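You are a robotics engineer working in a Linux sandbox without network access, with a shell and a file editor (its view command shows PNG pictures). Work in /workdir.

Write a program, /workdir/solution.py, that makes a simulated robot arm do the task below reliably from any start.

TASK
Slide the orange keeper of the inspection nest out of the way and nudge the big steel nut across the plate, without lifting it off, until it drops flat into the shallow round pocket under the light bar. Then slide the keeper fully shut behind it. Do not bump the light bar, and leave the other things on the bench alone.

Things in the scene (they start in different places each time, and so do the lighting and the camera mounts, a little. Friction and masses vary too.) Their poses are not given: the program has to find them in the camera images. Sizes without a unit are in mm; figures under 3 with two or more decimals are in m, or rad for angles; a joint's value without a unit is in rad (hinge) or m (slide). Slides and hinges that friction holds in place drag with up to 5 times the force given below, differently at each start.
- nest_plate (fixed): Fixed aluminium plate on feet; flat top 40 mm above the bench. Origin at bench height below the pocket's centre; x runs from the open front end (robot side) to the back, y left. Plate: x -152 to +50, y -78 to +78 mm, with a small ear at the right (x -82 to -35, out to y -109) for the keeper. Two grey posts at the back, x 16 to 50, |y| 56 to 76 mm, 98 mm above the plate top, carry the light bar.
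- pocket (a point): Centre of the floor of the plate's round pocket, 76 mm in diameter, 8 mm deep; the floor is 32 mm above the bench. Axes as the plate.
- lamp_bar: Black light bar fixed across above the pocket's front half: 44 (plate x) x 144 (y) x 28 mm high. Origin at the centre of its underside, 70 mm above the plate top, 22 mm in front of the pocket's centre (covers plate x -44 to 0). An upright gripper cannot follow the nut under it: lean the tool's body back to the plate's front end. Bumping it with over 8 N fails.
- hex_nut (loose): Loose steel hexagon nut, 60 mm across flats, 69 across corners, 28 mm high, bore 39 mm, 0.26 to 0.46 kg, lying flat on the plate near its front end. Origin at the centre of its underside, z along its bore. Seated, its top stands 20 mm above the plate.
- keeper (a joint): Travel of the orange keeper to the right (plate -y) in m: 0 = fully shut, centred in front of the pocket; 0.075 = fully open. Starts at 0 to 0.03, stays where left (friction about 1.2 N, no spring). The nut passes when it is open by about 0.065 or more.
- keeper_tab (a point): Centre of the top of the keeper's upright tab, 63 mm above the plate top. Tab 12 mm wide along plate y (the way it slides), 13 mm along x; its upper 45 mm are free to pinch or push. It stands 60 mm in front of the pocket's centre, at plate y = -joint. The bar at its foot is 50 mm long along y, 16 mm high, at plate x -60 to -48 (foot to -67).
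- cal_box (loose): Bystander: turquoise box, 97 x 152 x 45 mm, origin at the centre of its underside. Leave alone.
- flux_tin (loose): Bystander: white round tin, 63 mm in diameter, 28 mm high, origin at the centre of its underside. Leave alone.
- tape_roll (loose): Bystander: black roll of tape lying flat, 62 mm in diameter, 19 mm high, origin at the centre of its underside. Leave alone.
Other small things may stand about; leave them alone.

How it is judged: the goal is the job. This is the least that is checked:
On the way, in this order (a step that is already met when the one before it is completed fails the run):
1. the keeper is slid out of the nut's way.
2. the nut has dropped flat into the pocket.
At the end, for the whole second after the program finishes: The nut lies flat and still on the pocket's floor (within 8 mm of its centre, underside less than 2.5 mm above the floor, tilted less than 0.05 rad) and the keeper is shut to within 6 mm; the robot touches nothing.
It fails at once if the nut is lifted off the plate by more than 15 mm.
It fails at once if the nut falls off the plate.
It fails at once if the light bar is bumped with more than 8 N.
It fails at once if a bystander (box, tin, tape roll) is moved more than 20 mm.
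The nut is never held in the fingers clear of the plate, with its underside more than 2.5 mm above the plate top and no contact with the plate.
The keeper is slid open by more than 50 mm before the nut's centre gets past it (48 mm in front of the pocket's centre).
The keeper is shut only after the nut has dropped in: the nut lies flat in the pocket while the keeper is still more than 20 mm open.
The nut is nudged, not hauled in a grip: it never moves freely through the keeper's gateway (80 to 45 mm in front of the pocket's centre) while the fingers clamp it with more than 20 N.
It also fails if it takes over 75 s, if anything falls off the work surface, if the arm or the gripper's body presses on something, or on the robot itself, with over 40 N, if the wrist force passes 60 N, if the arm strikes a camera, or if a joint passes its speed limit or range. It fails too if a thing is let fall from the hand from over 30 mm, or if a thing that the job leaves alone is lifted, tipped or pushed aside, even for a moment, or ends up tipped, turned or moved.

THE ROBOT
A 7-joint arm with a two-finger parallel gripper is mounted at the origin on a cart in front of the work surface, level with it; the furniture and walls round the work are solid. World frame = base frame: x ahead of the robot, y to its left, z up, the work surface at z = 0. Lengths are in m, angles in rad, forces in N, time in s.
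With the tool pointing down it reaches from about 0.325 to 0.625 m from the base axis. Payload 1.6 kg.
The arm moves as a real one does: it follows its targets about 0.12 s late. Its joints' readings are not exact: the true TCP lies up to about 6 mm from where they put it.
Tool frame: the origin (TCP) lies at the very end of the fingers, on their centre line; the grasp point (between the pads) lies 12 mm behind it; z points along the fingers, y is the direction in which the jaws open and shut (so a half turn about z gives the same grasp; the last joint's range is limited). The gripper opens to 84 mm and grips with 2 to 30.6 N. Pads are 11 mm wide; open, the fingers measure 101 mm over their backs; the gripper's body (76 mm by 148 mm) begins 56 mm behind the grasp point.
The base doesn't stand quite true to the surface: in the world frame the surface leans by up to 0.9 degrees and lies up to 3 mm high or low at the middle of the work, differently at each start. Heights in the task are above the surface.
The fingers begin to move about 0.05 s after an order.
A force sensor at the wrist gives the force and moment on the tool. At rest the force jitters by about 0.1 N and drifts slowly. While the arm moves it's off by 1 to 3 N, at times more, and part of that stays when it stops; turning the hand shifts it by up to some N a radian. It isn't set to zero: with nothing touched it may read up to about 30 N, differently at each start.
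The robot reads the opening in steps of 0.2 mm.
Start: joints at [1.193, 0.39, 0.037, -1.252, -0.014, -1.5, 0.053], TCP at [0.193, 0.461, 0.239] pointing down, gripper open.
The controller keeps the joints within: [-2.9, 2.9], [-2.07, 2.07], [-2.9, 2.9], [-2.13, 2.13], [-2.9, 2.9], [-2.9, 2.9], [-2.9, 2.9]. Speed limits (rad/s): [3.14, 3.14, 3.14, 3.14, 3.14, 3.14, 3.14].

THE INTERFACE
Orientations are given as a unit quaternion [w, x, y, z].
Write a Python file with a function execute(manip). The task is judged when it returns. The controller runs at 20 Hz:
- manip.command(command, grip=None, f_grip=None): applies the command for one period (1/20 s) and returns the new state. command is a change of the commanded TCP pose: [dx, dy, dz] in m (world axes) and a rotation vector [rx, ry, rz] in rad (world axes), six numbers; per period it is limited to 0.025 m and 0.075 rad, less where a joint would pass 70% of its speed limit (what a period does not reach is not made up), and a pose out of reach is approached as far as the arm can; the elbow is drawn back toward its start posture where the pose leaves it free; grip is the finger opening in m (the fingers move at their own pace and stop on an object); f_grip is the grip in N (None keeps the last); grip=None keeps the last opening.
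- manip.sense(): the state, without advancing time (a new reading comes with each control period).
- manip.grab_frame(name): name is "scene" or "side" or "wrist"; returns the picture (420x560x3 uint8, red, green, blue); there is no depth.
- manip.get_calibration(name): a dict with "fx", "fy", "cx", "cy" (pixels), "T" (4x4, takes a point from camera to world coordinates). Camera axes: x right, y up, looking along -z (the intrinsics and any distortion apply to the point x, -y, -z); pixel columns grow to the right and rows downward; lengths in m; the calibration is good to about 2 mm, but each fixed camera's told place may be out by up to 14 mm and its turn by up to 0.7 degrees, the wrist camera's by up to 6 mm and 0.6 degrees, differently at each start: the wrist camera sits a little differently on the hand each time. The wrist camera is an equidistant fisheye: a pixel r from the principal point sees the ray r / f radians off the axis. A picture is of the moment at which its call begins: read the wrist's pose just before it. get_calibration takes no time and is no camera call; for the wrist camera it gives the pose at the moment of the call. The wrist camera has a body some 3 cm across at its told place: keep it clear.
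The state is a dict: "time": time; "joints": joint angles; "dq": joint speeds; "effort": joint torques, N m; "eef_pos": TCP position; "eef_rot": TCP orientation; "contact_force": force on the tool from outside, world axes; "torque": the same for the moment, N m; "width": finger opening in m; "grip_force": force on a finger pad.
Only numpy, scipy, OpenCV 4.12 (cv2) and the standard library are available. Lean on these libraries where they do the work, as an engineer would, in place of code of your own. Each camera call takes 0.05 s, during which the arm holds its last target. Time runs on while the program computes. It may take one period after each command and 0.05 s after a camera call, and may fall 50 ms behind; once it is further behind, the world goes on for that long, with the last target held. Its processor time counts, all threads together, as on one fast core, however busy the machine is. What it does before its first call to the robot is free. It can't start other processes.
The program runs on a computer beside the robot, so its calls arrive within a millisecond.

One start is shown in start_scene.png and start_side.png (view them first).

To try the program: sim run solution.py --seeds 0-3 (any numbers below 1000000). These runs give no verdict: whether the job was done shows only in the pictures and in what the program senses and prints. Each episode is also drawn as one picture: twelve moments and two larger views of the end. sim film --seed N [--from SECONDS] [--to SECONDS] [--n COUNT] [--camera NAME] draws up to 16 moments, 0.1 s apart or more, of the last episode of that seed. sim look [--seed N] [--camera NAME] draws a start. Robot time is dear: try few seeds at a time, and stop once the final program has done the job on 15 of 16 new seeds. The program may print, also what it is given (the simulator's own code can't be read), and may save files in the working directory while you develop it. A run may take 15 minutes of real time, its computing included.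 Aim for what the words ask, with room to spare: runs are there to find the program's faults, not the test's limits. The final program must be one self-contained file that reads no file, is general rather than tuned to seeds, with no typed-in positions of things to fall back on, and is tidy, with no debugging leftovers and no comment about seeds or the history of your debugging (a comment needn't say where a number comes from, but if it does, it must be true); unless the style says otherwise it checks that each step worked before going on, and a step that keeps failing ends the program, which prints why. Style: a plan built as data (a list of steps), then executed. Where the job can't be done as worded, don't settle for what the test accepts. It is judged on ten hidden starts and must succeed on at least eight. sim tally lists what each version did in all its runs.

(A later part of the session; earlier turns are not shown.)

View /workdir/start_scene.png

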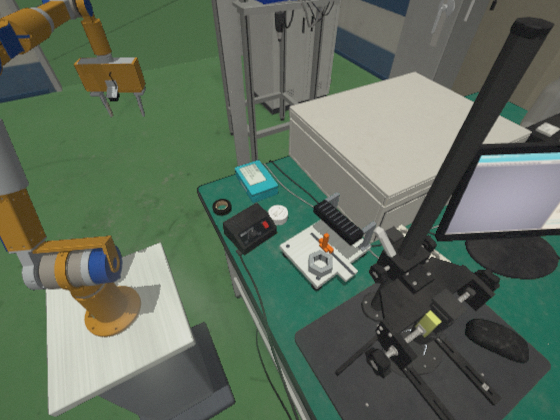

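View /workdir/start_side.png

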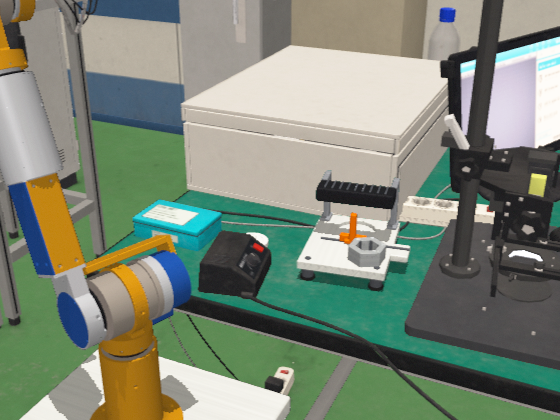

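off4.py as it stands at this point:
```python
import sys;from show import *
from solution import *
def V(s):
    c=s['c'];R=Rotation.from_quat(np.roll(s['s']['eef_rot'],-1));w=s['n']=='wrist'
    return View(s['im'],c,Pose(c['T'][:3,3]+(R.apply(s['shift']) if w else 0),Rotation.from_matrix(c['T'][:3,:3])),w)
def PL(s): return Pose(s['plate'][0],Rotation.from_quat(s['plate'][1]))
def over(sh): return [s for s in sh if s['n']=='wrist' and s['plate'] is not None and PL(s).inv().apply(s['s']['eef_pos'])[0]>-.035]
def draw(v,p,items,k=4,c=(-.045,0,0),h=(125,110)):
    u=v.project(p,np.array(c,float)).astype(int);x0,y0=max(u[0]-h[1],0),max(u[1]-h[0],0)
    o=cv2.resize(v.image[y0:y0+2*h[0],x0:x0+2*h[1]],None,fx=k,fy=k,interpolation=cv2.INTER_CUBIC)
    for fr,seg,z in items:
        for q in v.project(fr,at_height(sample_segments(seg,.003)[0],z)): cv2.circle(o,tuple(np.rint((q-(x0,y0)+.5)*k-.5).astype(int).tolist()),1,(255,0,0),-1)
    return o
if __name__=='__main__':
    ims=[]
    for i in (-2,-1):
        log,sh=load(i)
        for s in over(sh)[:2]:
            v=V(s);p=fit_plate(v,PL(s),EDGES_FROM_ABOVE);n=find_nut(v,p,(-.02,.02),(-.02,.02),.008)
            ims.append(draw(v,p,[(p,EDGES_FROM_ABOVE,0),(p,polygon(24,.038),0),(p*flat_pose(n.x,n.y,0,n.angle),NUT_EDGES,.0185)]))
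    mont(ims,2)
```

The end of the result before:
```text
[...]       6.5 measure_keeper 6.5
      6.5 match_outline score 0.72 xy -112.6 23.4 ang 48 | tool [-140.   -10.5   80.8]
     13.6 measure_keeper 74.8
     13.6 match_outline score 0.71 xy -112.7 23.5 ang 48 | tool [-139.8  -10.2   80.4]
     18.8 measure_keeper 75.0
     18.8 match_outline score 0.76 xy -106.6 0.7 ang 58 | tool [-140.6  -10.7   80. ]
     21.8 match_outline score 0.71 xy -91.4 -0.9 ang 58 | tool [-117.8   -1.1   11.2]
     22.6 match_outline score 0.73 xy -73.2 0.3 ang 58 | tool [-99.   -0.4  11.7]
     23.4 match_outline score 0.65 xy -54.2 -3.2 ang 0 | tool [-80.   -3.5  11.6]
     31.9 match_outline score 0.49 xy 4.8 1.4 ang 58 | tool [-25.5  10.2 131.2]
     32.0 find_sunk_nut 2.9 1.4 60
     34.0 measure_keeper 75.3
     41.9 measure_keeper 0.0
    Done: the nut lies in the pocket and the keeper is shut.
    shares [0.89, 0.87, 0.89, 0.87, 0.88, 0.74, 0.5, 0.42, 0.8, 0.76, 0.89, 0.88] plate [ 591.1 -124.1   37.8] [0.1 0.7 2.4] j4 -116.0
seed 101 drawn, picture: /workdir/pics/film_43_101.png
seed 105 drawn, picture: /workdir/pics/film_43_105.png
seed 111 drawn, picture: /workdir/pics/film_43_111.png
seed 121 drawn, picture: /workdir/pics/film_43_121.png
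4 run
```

```bash
cd /workdir; python3 -c "
from off4 import *
ims=[]
for i in range(-4,0):
    log,sh=load(i);print('plate',[np.round(s['plate'][0]*1e3,1) for s in sh if s['plate'] is not None and 18<s['s']['time']<33])
    if i in(-4,-3,-2,-1): trace(log,21.3,27.5,5)
    s=[s for s in sh if s['n']=='side'][1];ims.append(draw(V(s),PL(s),[],5,(-.02,0,.02),(45,45)))
    s=[s for s in sh if s['n']=='wrist' and s['s']['time']<25][-1];v=V(s);p=fit_plate(v,PL(s));ims.append(cv2.resize(draw(v,p,[(p,EDGES_FROM_FRONT,0)],2,(-.07,-.02,0),(190,190)),(450,450)))
mont(ims,4)"
```

View /workdir/m.png

```text
plate [array([ 567.5, -129.7,   42.4]), array([ 567.5, -129.7,   42.4]), array([ 567.2, -130.2,   41.9]), array([ 567.1, -130.4,   42.1]), array([ 567. , -131. ,   42.4]), array([ 567. , -131. ,   42.4])]
21.32 [-117.    -0.2   10.8] [-0.6 -0.2 -0.2] [0. 0. 0.] [ -16.   18.   -3. -112.   14.  -32.  -34.] 36.0
21.57 [-117.1   -0.1   10.4] [-1.2 -0.2 -0.6] [-0.2  0.1  0.8] [ -16.   19.   -3. -112.   14.  -32.  -34.] 36.0
21.87 [-111.1    0.2   12. ] [-1.7 -0.3  0.4] [ 0.1  0.1 -0.9] [ -17.   19.   -2. -112.   16.  -31.  -35.] 36.0
22.12 [-102.4    0.3   11.9] [-1.5 -0.5  0.8] [-0.3 -0.3  0.4] [ -18.   19.   -1. -112.   18.  -29.  -38.] 36.0
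22.42 [-98.1   0.3  11.7] [ 0.1 -0.5  0.5] [-0.4  0.3  1.8] [ -19.   19.   -0. -112.   20.  -28.  -39.] 36.0
22.67 [-92.7   0.4  11.4] [-2.  -0.5  0.2] [-0.3  0.3  1.8] [ -20.   19.    1. -113.   21.  -26.  -41.] 36.0
22.92 [-84.6   0.6  11.1] [-2.1 -0.3  0.1] [-0.3 -0.   1.7] [ -21.   19.    2. -113.   24.  -24.  -43.] 36.0
23.22 [-80.1   1.5  10.6] [-0.3 -0.2 -0. ] [-0.3  0.2  1.3] [ -21.   19.    3. -113.   25.  -23.  -44.] 36.0
23.47 [-75.4   1.1  10.5] [-2.1 -0.4 -0.2] [-0.3 -0.2  1.6] [ -23.   19.    4. -113.   27.  -22.  -47.] 36.0
23.72 [-68.6   0.2  10.5] [-2.5 -0.9 -0.3] [-0.5 -0.2  0.2] [ -25.   20.    6. -113.   30.  -20.  -50.] 36.0
23.97 [-61.5  -0.8  10.7] [-2.7 -1.7 -0.3] [-0.1 -0.2 -0.1] [ -27.   20.    8. -114.   33.  -19.  -53.] 36.0
24.22 [-58.6  -0.2  10.9] [-0.7 -0.9 -0.1] [-0.  -0.1  0.5] [ -28.   20.    9. -114.   34.  -18.  -54.] 36.0
24.47 [-58.3   0.2  10.5] [-1.1 -0.5 -0.5] [-0.4 -0.2  1.3] [ -28.   20.    9. -114.   34.  -18.  -54.] 36.0
24.72 [-55.3   0.8  10.9] [-1.5  0.1 -0.1] [-0.1  0.   0.5] [ -28.   20.    9. -114.   35.  -18.  -55.] 36.0
24.97 [-48.9   0.5  12.2] [ 0.1 -0.1  1.2] [0.7 0.5 0.7] [ -30.   21.   11. -114.   38.  -16.  -58.] 36.0
25.22 [-45.2   0.6  11.3] [-0.9 -0.1  0.3] [0.5 0.  0.6] [ -32.   21.   13. -114.   40.  -15.  -61.] 36.0
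25.47 [-41.    0.2  10.9] [-1.5 -0.5 -0.1] [0.2 0.2 0.1] [ -34.   21.   16. -114.   43.  -14.  -64.] 36.0
25.72 [-38.4   0.3  10.9] [-0.4 -0.3 -0.1] [0.1 0.  0.4] [ -35.   21.   17. -114.   44.  -13.  -65.] 36.0
25.97 [-36.3   0.5  11. ] [-0.9 -0.2  0. ] [-0.3  0.3 -0.2] [ -36.   21.   18. -114.   45.  -13.  -66.] 36.0
26.22 [-33.4   0.6  11. ] [-1.  -0.1 -0. ] [ 0.  -0.2  0.4] [ -37.   22.   19. -115.   46.  -12.  -68.] 36.0
26.47 [-30.5   0.4  11. ] [-0.9 -0.3  0. ] [-0.  -0.2  0.5] [ -39.   22.   21. -115.   48.  -11.  -70.] 36.0
26.72 [-27.6   0.4  11. ] [-0.9 -0.3  0. ] [-0.  -0.2  0.4] [ -40.   22.   23. -115.   49.  -11.  -72.] 36.0
26.97 [-24.7   0.4  10.9] [-1.  -0.3 -0.1] [0.3 0.3 0.9] [ -42.   22.   25. -115.   51.  -10.  -74.] 36.0
27.22 [-21.8   0.4  11. ] [-1.  -0.3 -0. ] [0.  0.3 0.7] [ -43.   23.   27. -115.   52.   -9.  -75.] 36.0
27.47 [-21.2   0.3  10.8] [-0.8 -0.4 -0.2] [-1.9  0.5  1.9] [ -44.   23.   27. -115.   53.   -9.  -76.] 36.0
plate [array([ 605.6, -120.6,   38.6]), array([ 605.7, -120.5,   38.6]), array([ 605.9, -120.3,   38.5]), array([ 605.8, -121.1,   38.6]), array([ 605.3, -122.3,   40. ]), array([ 605.3, -122.3,   40. ])]
21.30 [-121.3   -0.2   11.3] [-0.6 -0.3  0.3] [0. 0. 0.] [ -14.   22.   -2. -107.   11.  -33.  -26.] 36.0
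21.60 [-117.    -0.7   11.7] [-2.2 -0.3  0.3] [-0.4  0.4 -0. ] [ -14.   22.   -1. -107.   12.  -32.  -27.] 36.0
21.85 [-108.6   -0.9   11.6] [-2.2 -0.4  0.4] [-1.2  0.9  0.6] [ -15.   23.   -1. -107.   13.  -29.  -29.] 36.0
22.10 [-101.2   -1.2   11.4] [-0.9 -0.4  0.4] [0.3 0.4 0.9] [ -16.   23.    0. -108.   15.  -27.  -30.] 36.0
22.40 [-98.1  -0.2  10.8] [-2.  -0.2  0.3] [-0.1  0.1  0.8] [ -16.   23.    1. -108.   16.  -26.  -31.] 36.0
22.65 [-90.   -0.7  10.9] [-2.4 -0.2  0.1] [0.  0.4 0.6] [ -18.   23.    2. -108.   18.  -25.  -33.] 36.0
22.90 [-81.9  -1.3  11. ] [-1.9 -0.3  0. ] [0.3 0.1 0.3] [ -20.   23.    4. -108.   20.  -23.  -36.] 36.0
23.15 [-80.6  -1.3  10.9] [-1.  -0.3 -0.1] [-0.1  0.1  0.4] [ -20.   23.    4. -108.   21.  -23.  -36.] 36.0
23.45 [-79.7  -0.3   9.8] [-1.1 -0.2 -0.5] [-0.4  0.3  0.3] [ -20.   24.    4. -108.   21.  -23.  -36.] 36.0
23.70 [-72.8  -0.8  11.6] [-0.9 -0.2  1. ] [0.6 0.2 0.4] [ -21.   24.    5. -108.   22.  -22.  -38.] 36.0
23.95 [-66.   -1.4  11.6] [-1.4 -0.3  0.8] [-0.4  0.2  0.3] [ -23.   24.    8. -108.   25.  -20.  -41.] 36.0
24.20 [-59.8  -2.8  11.4] [-1.8 -1.2  0.3] [-0.5  0.7  0.3] [ -26.   24.   10. -109.   28.  -18.  -44.] 36.0
24.45 [-58.9  -3.4  11.1] [-1.3 -1.8  0. ] [-0.2  0.4  0.7] [ -26.   24.   11. -109.   28.  -17.  -45.] 36.0
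24.70 [-58.6  -2.6  10.4] [-1.5 -0.9 -0.6] [ 0.3 -0.1  0.3] [ -26.   24.   11. -109.   29.  -17.  -45.] 36.0
24.95 [-57.3  -2.   10.8] [-0.9 -0.2 -0.3] [-0.1  0.3 -0.4] [ -26.   24.   10. -108.   29.  -17.  -45.] 36.0
25.20 [-53.8  -1.8  11.8] [-0.9 -0.   0.7] [ 0.  0. -0.] [ -26.   24.   11. -108.   29.  -17.  -46.] 36.0
25.45 [-48.4  -2.   12.3] [-0.2 -0.2  1.3] [ 0.4 -0.1  0.2] [ -28.   25.   13. -109.   31.  -15.  -48.] 36.0
25.70 [-44.5  -2.1  11.5] [-1.2 -0.4  0.5] [0.2 0.  0. ] [ -30.   25.   15. -109.   33.  -14.  -50.] 36.0
25.95 [-39.9  -2.1  11.3] [-1.4 -0.4  0.3] [0.5 0.3 0. ] [ -32.   25.   17. -110.   34.  -12.  -52.] 36.0
26.20 [-38.2  -2.1  11.3] [-0.5 -0.4  0.3] [0.4 0.2 0.1] [ -33.   25.   18. -110.   35.  -11.  -53.] 36.0
26.45 [-35.8  -2.   11.3] [-1.  -0.3  0.2] [0.6 0.1 0.2] [ -34.   25.   19. -110.   35.  -11.  -53.] 36.0
26.70 [-33.   -1.8  11. ] [-1.2 -0.2  0. ] [ 0.2  0.4 -0.1] [ -35.   26.   21. -110.   36.  -10.  -54.] 36.0
26.95 [-29.7  -2.   11.4] [-0.8 -0.4  0.4] [0.1 0.1 0.6] [ -36.   26.   23. -110.   37.   -9.  -55.] 36.0
27.20 [-27.1  -2.   11.1] [-1.2 -0.4  0.1] [0.1 0.7 0.2] [ -37.   26.   24. -110.   37.   -8.  -56.] 36.0
27.45 [-24.2  -1.9  11. ] [-1.2 -0.2  0. ] [ 0.3  0.4 -0.3] [ -39.   27.   26. -111.   38.   -7.  -57.] 36.0
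plate [array([ 591.2, -124.5,   38.2]), array([ 591.2, -124.5,   38. ]), array([ 590.9, -124.3,   38.2]), array([ 590.9, -124.4,   37.5]), array([ 590.7, -123.5,   39.3]), array([ 590.7, -123.5,   39.3])]
21.30 [-119.    -1.1   10.9] [-1.3 -1.2 -0.1] [0. 0. 0.] [ -16.   21.   -1. -108.   13.  -34.  -29.] 36.0
21.55 [-118.3   -0.9   10.7] [-1.2 -1.  -0.3] [0.4 0.  0.8] [ -16.   21.   -1. -108.   13.  -33.  -29.] 36.0
21.85 [-117.1   -0.6   11.3] [-1.5 -0.3 -0.5] [0.1 0.1 0.2] [ -16.   21.   -1. -108.   13.  -33.  -29.] 36.0
22.10 [-108.8   -0.1   12. ] [-1.2  0.1  0.6] [ 0.7  0.3 -0.2] [ -16.   21.   -1. -108.   15.  -31.  -30.] 36.0
22.35 [-101.2   -0.3   11.6] [-1.6 -0.2  0.6] [1.  0.7 0.1] [ -17.   21.   -0. -109.   16.  -28.  -32.] 36.0
22.65 [-98.6  -0.4  11.7] [-0.5 -0.3  0.4] [0.1 0.1 1.3] [ -17.   21.    0. -109.   17.  -27.  -33.] 36.0
22.90 [-91.6  -0.7  11.3] [-2.1 -0.4  0.2] [0.2 0.1 1. ] [ -18.   22.    1. -109.   19.  -26.  -34.] 36.0
23.15 [-83.1  -0.8  11.1] [-2.2 -0.3  0.1] [0.2 0.7 1.1] [ -19.   22.    2. -110.   20.  -23.  -36.] 36.0
23.45 [-79.5  -3.5  11.6] [-0.7 -0.5 -0. ] [0.5 0.5 0.9] [ -19.   22.    3. -110.   21.  -22.  -37.] 36.0
23.70 [-73.9  -3.6  11.1] [-2.3 -1.6 -0.3] [0.6 0.9 0.3] [ -19.   22.    3. -111.   22.  -19.  -38.] 36.0
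23.95 [-66.6  -1.7  11. ] [-2.1 -0.6 -0.2] [ 0.5  0.3 -0.1] [ -19.   22.    4. -112.   23.  -15.  -39.] 36.0
24.20 [-59.2   0.5  11. ] [-1.2  0.8 -0.1] [ 1.   0.6 -0.3] [ -19.   22.    6. -113.   24.  -11.  -40.] 36.0
24.45 [-57.3   0.5  11.1] [-0.7  0.8  0. ] [ 0.2 -0.1 -0.1] [ -20.   22.    6. -113.   25.  -10.  -41.] 36.0
24.70 [-52.9  -0.1  11.1] [-1.1  0.1  0.1] [0.4 0.7 0.4] [ -21.   22.    8. -114.   26.   -9.  -42.] 36.0
24.95 [-48.2  -0.9  11.4] [-1.1 -0.7  0.4] [1.1 0.5 1. ] [ -24.   23.   11. -114.   27.   -7.  -43.] 36.0
25.20 [-44.1  -2.2  10.9] [-1.8 -2.  -0.1] [0.9 0.1 0.1] [ -26.   23.   13. -114.   27.   -6.  -45.] 36.0
25.45 [-39.7  -2.1  10.6] [-1.7 -1.9 -0.3] [ 0.9  0.4 -0.3] [ -28.   23.   16. -115.   28.   -4.  -46.] 36.0
25.70 [-38.6  -1.6  10.7] [-1.  -1.3 -0.2] [ 1.3 -0.1 -0.4] [ -29.   23.   17. -115.   28.   -4.  -46.] 36.0
25.95 [-38.3  -0.4  10.3] [-1.1 -0.2 -0.7] [ 1.1 -0.3 -0.4] [ -29.   23.   17. -115.   28.   -4.  -46.] 36.0
26.20 [-35.4  -0.1  10.9] [-0.9  0.2 -0.1] [ 1.   0.1 -0.5] [ -29.   23.   18. -115.   28.   -3.  -46.] 36.0
26.45 [-31.5  -0.8  11.8] [ 0.1 -0.4  0.8] [ 0.9 -0.1  0.1] [ -31.   24.   19. -115.   29.   -2.  -47.] 36.0
26.70 [-29.3  -0.7  11.3] [-0.6 -0.4  0.3] [1.5 0.1 0.3] [ -32.   24.   21. -115.   29.   -1.  -48.] 36.0
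26.95 [-26.8  -0.7  10.9] [-1.  -0.4 -0.1] [ 1.3  0.4 -0.5] [ -34.   24.   23. -116.   29.   -0.  -48.] 36.0
27.20 [-23.9  -0.3  10.8] [-1.  -0.  -0.2] [ 0.6  0.4 -0.4] [ -35.   24.   25. -116.   29.    1.  -48.] 36.0
27.45 [-21.2  -0.4  10.8] [-0.9 -0.2 -0.2] [ 0.5  0.2 -0.4] [ -37.   25.   26. -116.   29.    2.  -49.] 36.0
plate [array([591.3, -88.3,  40.4]), array([591.2, -88.2,  40.4]), array([591.1, -88.7,  40.8]), array([590.9, -89.1,  41.3]), array([590.9, -88.7,  41.8]), array([590.9, -88.7,  41.8]), array([590.9, -88.7,  41.8])]
21.32 [-113.2   -1.5   11.3] [-0.  -0.4  0.2] [0. 0. 0.] [  -8.   20.   -4. -110.   10.  -30.  -20.] 36.0
21.57 [-107.8   -1.7   11.1] [-2.  -0.4  0.1] [-0.5  0.2 -0.1] [  -8.   20.   -3. -111.   11.  -28.  -21.] 36.0
21.82 [-99.6  -1.9  11. ] [-2.2 -0.4  0. ] [-0.3 -0.2 -0.4] [  -9.   20.   -2. -111.   13.  -26.  -23.] 36.0
22.12 [-96.4  -1.8  11. ] [-0.7 -0.4 -0. ] [-0.4  0.  -0.3] [  -9.   20.   -2. -111.   13.  -25.  -23.] 36.0
22.38 [-89.6  -1.8  10.9] [-2.2 -0.3 -0.1] [-0.5  0.3 -0.7] [ -10.   20.   -1. -112.   15.  -23.  -25.] 36.0
22.62 [-81.7  -2.   10.8] [-1.7 -0.3 -0.2] [ 0.3  0.1 -1.4] [ -11.   21.   -0. -112.   16.  -20.  -26.] 36.0
22.93 [-79.1  -3.6  11.4] [-1.4 -0.7 -0.1] [-0.6  0.4 -1.4] [ -11.   21.    0. -112.   17.  -19.  -27.] 36.0
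23.18 [-72.4  -3.9  11.3] [-2.  -1.4  0. ] [ 0.3  0.1 -1.7] [ -11.   21.    1. -113.   17.  -17.  -27.] 36.0
23.43 [-65.   -2.8  11.2] [-1.9 -0.7  0.1] [-0.2 -0.6 -1.2] [ -11.   21.    1. -113.   18.  -13.  -28.] 36.0
23.68 [-58.4  -1.2  11.2] [-0.4  0.7  0.1] [-0.2 -0.1 -0.9] [ -11.   22.    2. -114.   19.  -11.  -29.] 36.0
23.93 [-56.5  -1.6  11.2] [-0.9  0.3  0.2] [-0.4  0.  -0.6] [ -12.   22.    2. -114.   19.  -10.  -29.] 36.0
24.18 [-51.9  -2.3  11.3] [-1.  -0.4  0.3] [-0.5  0.1 -0.3] [ -13.   22.    4. -114.   20.   -8.  -30.] 36.0
24.43 [-47.1  -2.4  11.3] [-1.  -0.5  0.3] [ 0.4 -0.2 -1.3] [ -15.   22.    6. -115.   20.   -7.  -31.] 36.0
24.68 [-42.6  -2.2  11. ] [-1.3 -0.4 -0. ] [-0.3  0.2 -0.6] [ -17.   22.    8. -115.   21.   -5.  -32.] 36.0
24.93 [-38.9  -2.7  10.8] [-0.8 -0.9 -0.2] [ 0.5 -0.1 -1.4] [ -18.   22.   10. -115.   22.   -4.  -33.] 36.0
25.18 [-37.6  -3.   10.9] [-1.1 -1.2 -0.1] [-0.4 -0.1 -1.3] [ -19.   22.   10. -115.   22.   -4.  -33.] 36.0
25.43 [-34.8  -3.2  10.9] [-1.2 -1.4 -0.1] [-0.3 -0.  -1.3] [ -20.   23.   12. -115.   22.   -3.  -34.] 36.0
25.68 [-31.8  -2.8  11. ] [-1. -1. -0.] [-0.1 -0.1 -1.4] [ -21.   23.   13. -116.   22.   -2.  -34.] 36.0
25.93 [-28.3  -2.2  11.4] [-0.5 -0.3  0.4] [ 0.1 -0.  -0.5] [ -22.   23.   15. -116.   22.   -1.  -34.] 36.0
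26.18 [-26.   -2.   10.8] [-1.1 -0.2 -0.2] [-0.2 -0.2 -1.5] [ -23.   23.   16. -116.   22.    0.  -35.] 36.0
26.43 [-23.1  -2.1  10.7] [-1.1 -0.3 -0.3] [-0.3  0.  -1.6] [ -24.   24.   17. -116.   22.    1.  -35.] 36.0
26.68 [-21.6  -2.2  10.8] [-0.4 -0.3 -0.2] [ 0.3  0.2 -1.8] [ -25.   24.   18. -116.   22.    2.  -35.] 36.0
26.93 [-28.3  -1.9   8.3] [ 0.5 -0.1 -2.7] [ 0.3 -0.2 -0.9] [ -23.   23.   16. -116.   22.    0.  -35.] 36.0
27.18 [-29.9  -1.4  10.3] [-0.3  0.4 -0.7] [ 0.7  0.2 -0.9] [ -22.   23.   14. -116.   22.   -1.  -35.] 36.0
27.43 [-41.   -2.5  10.5] [ 4.2 -0.7 -0.5] [-0.  -0.4 -1.3] [ -17.   22.    9. -115.   22.   -5.  -33.] 36.0
```

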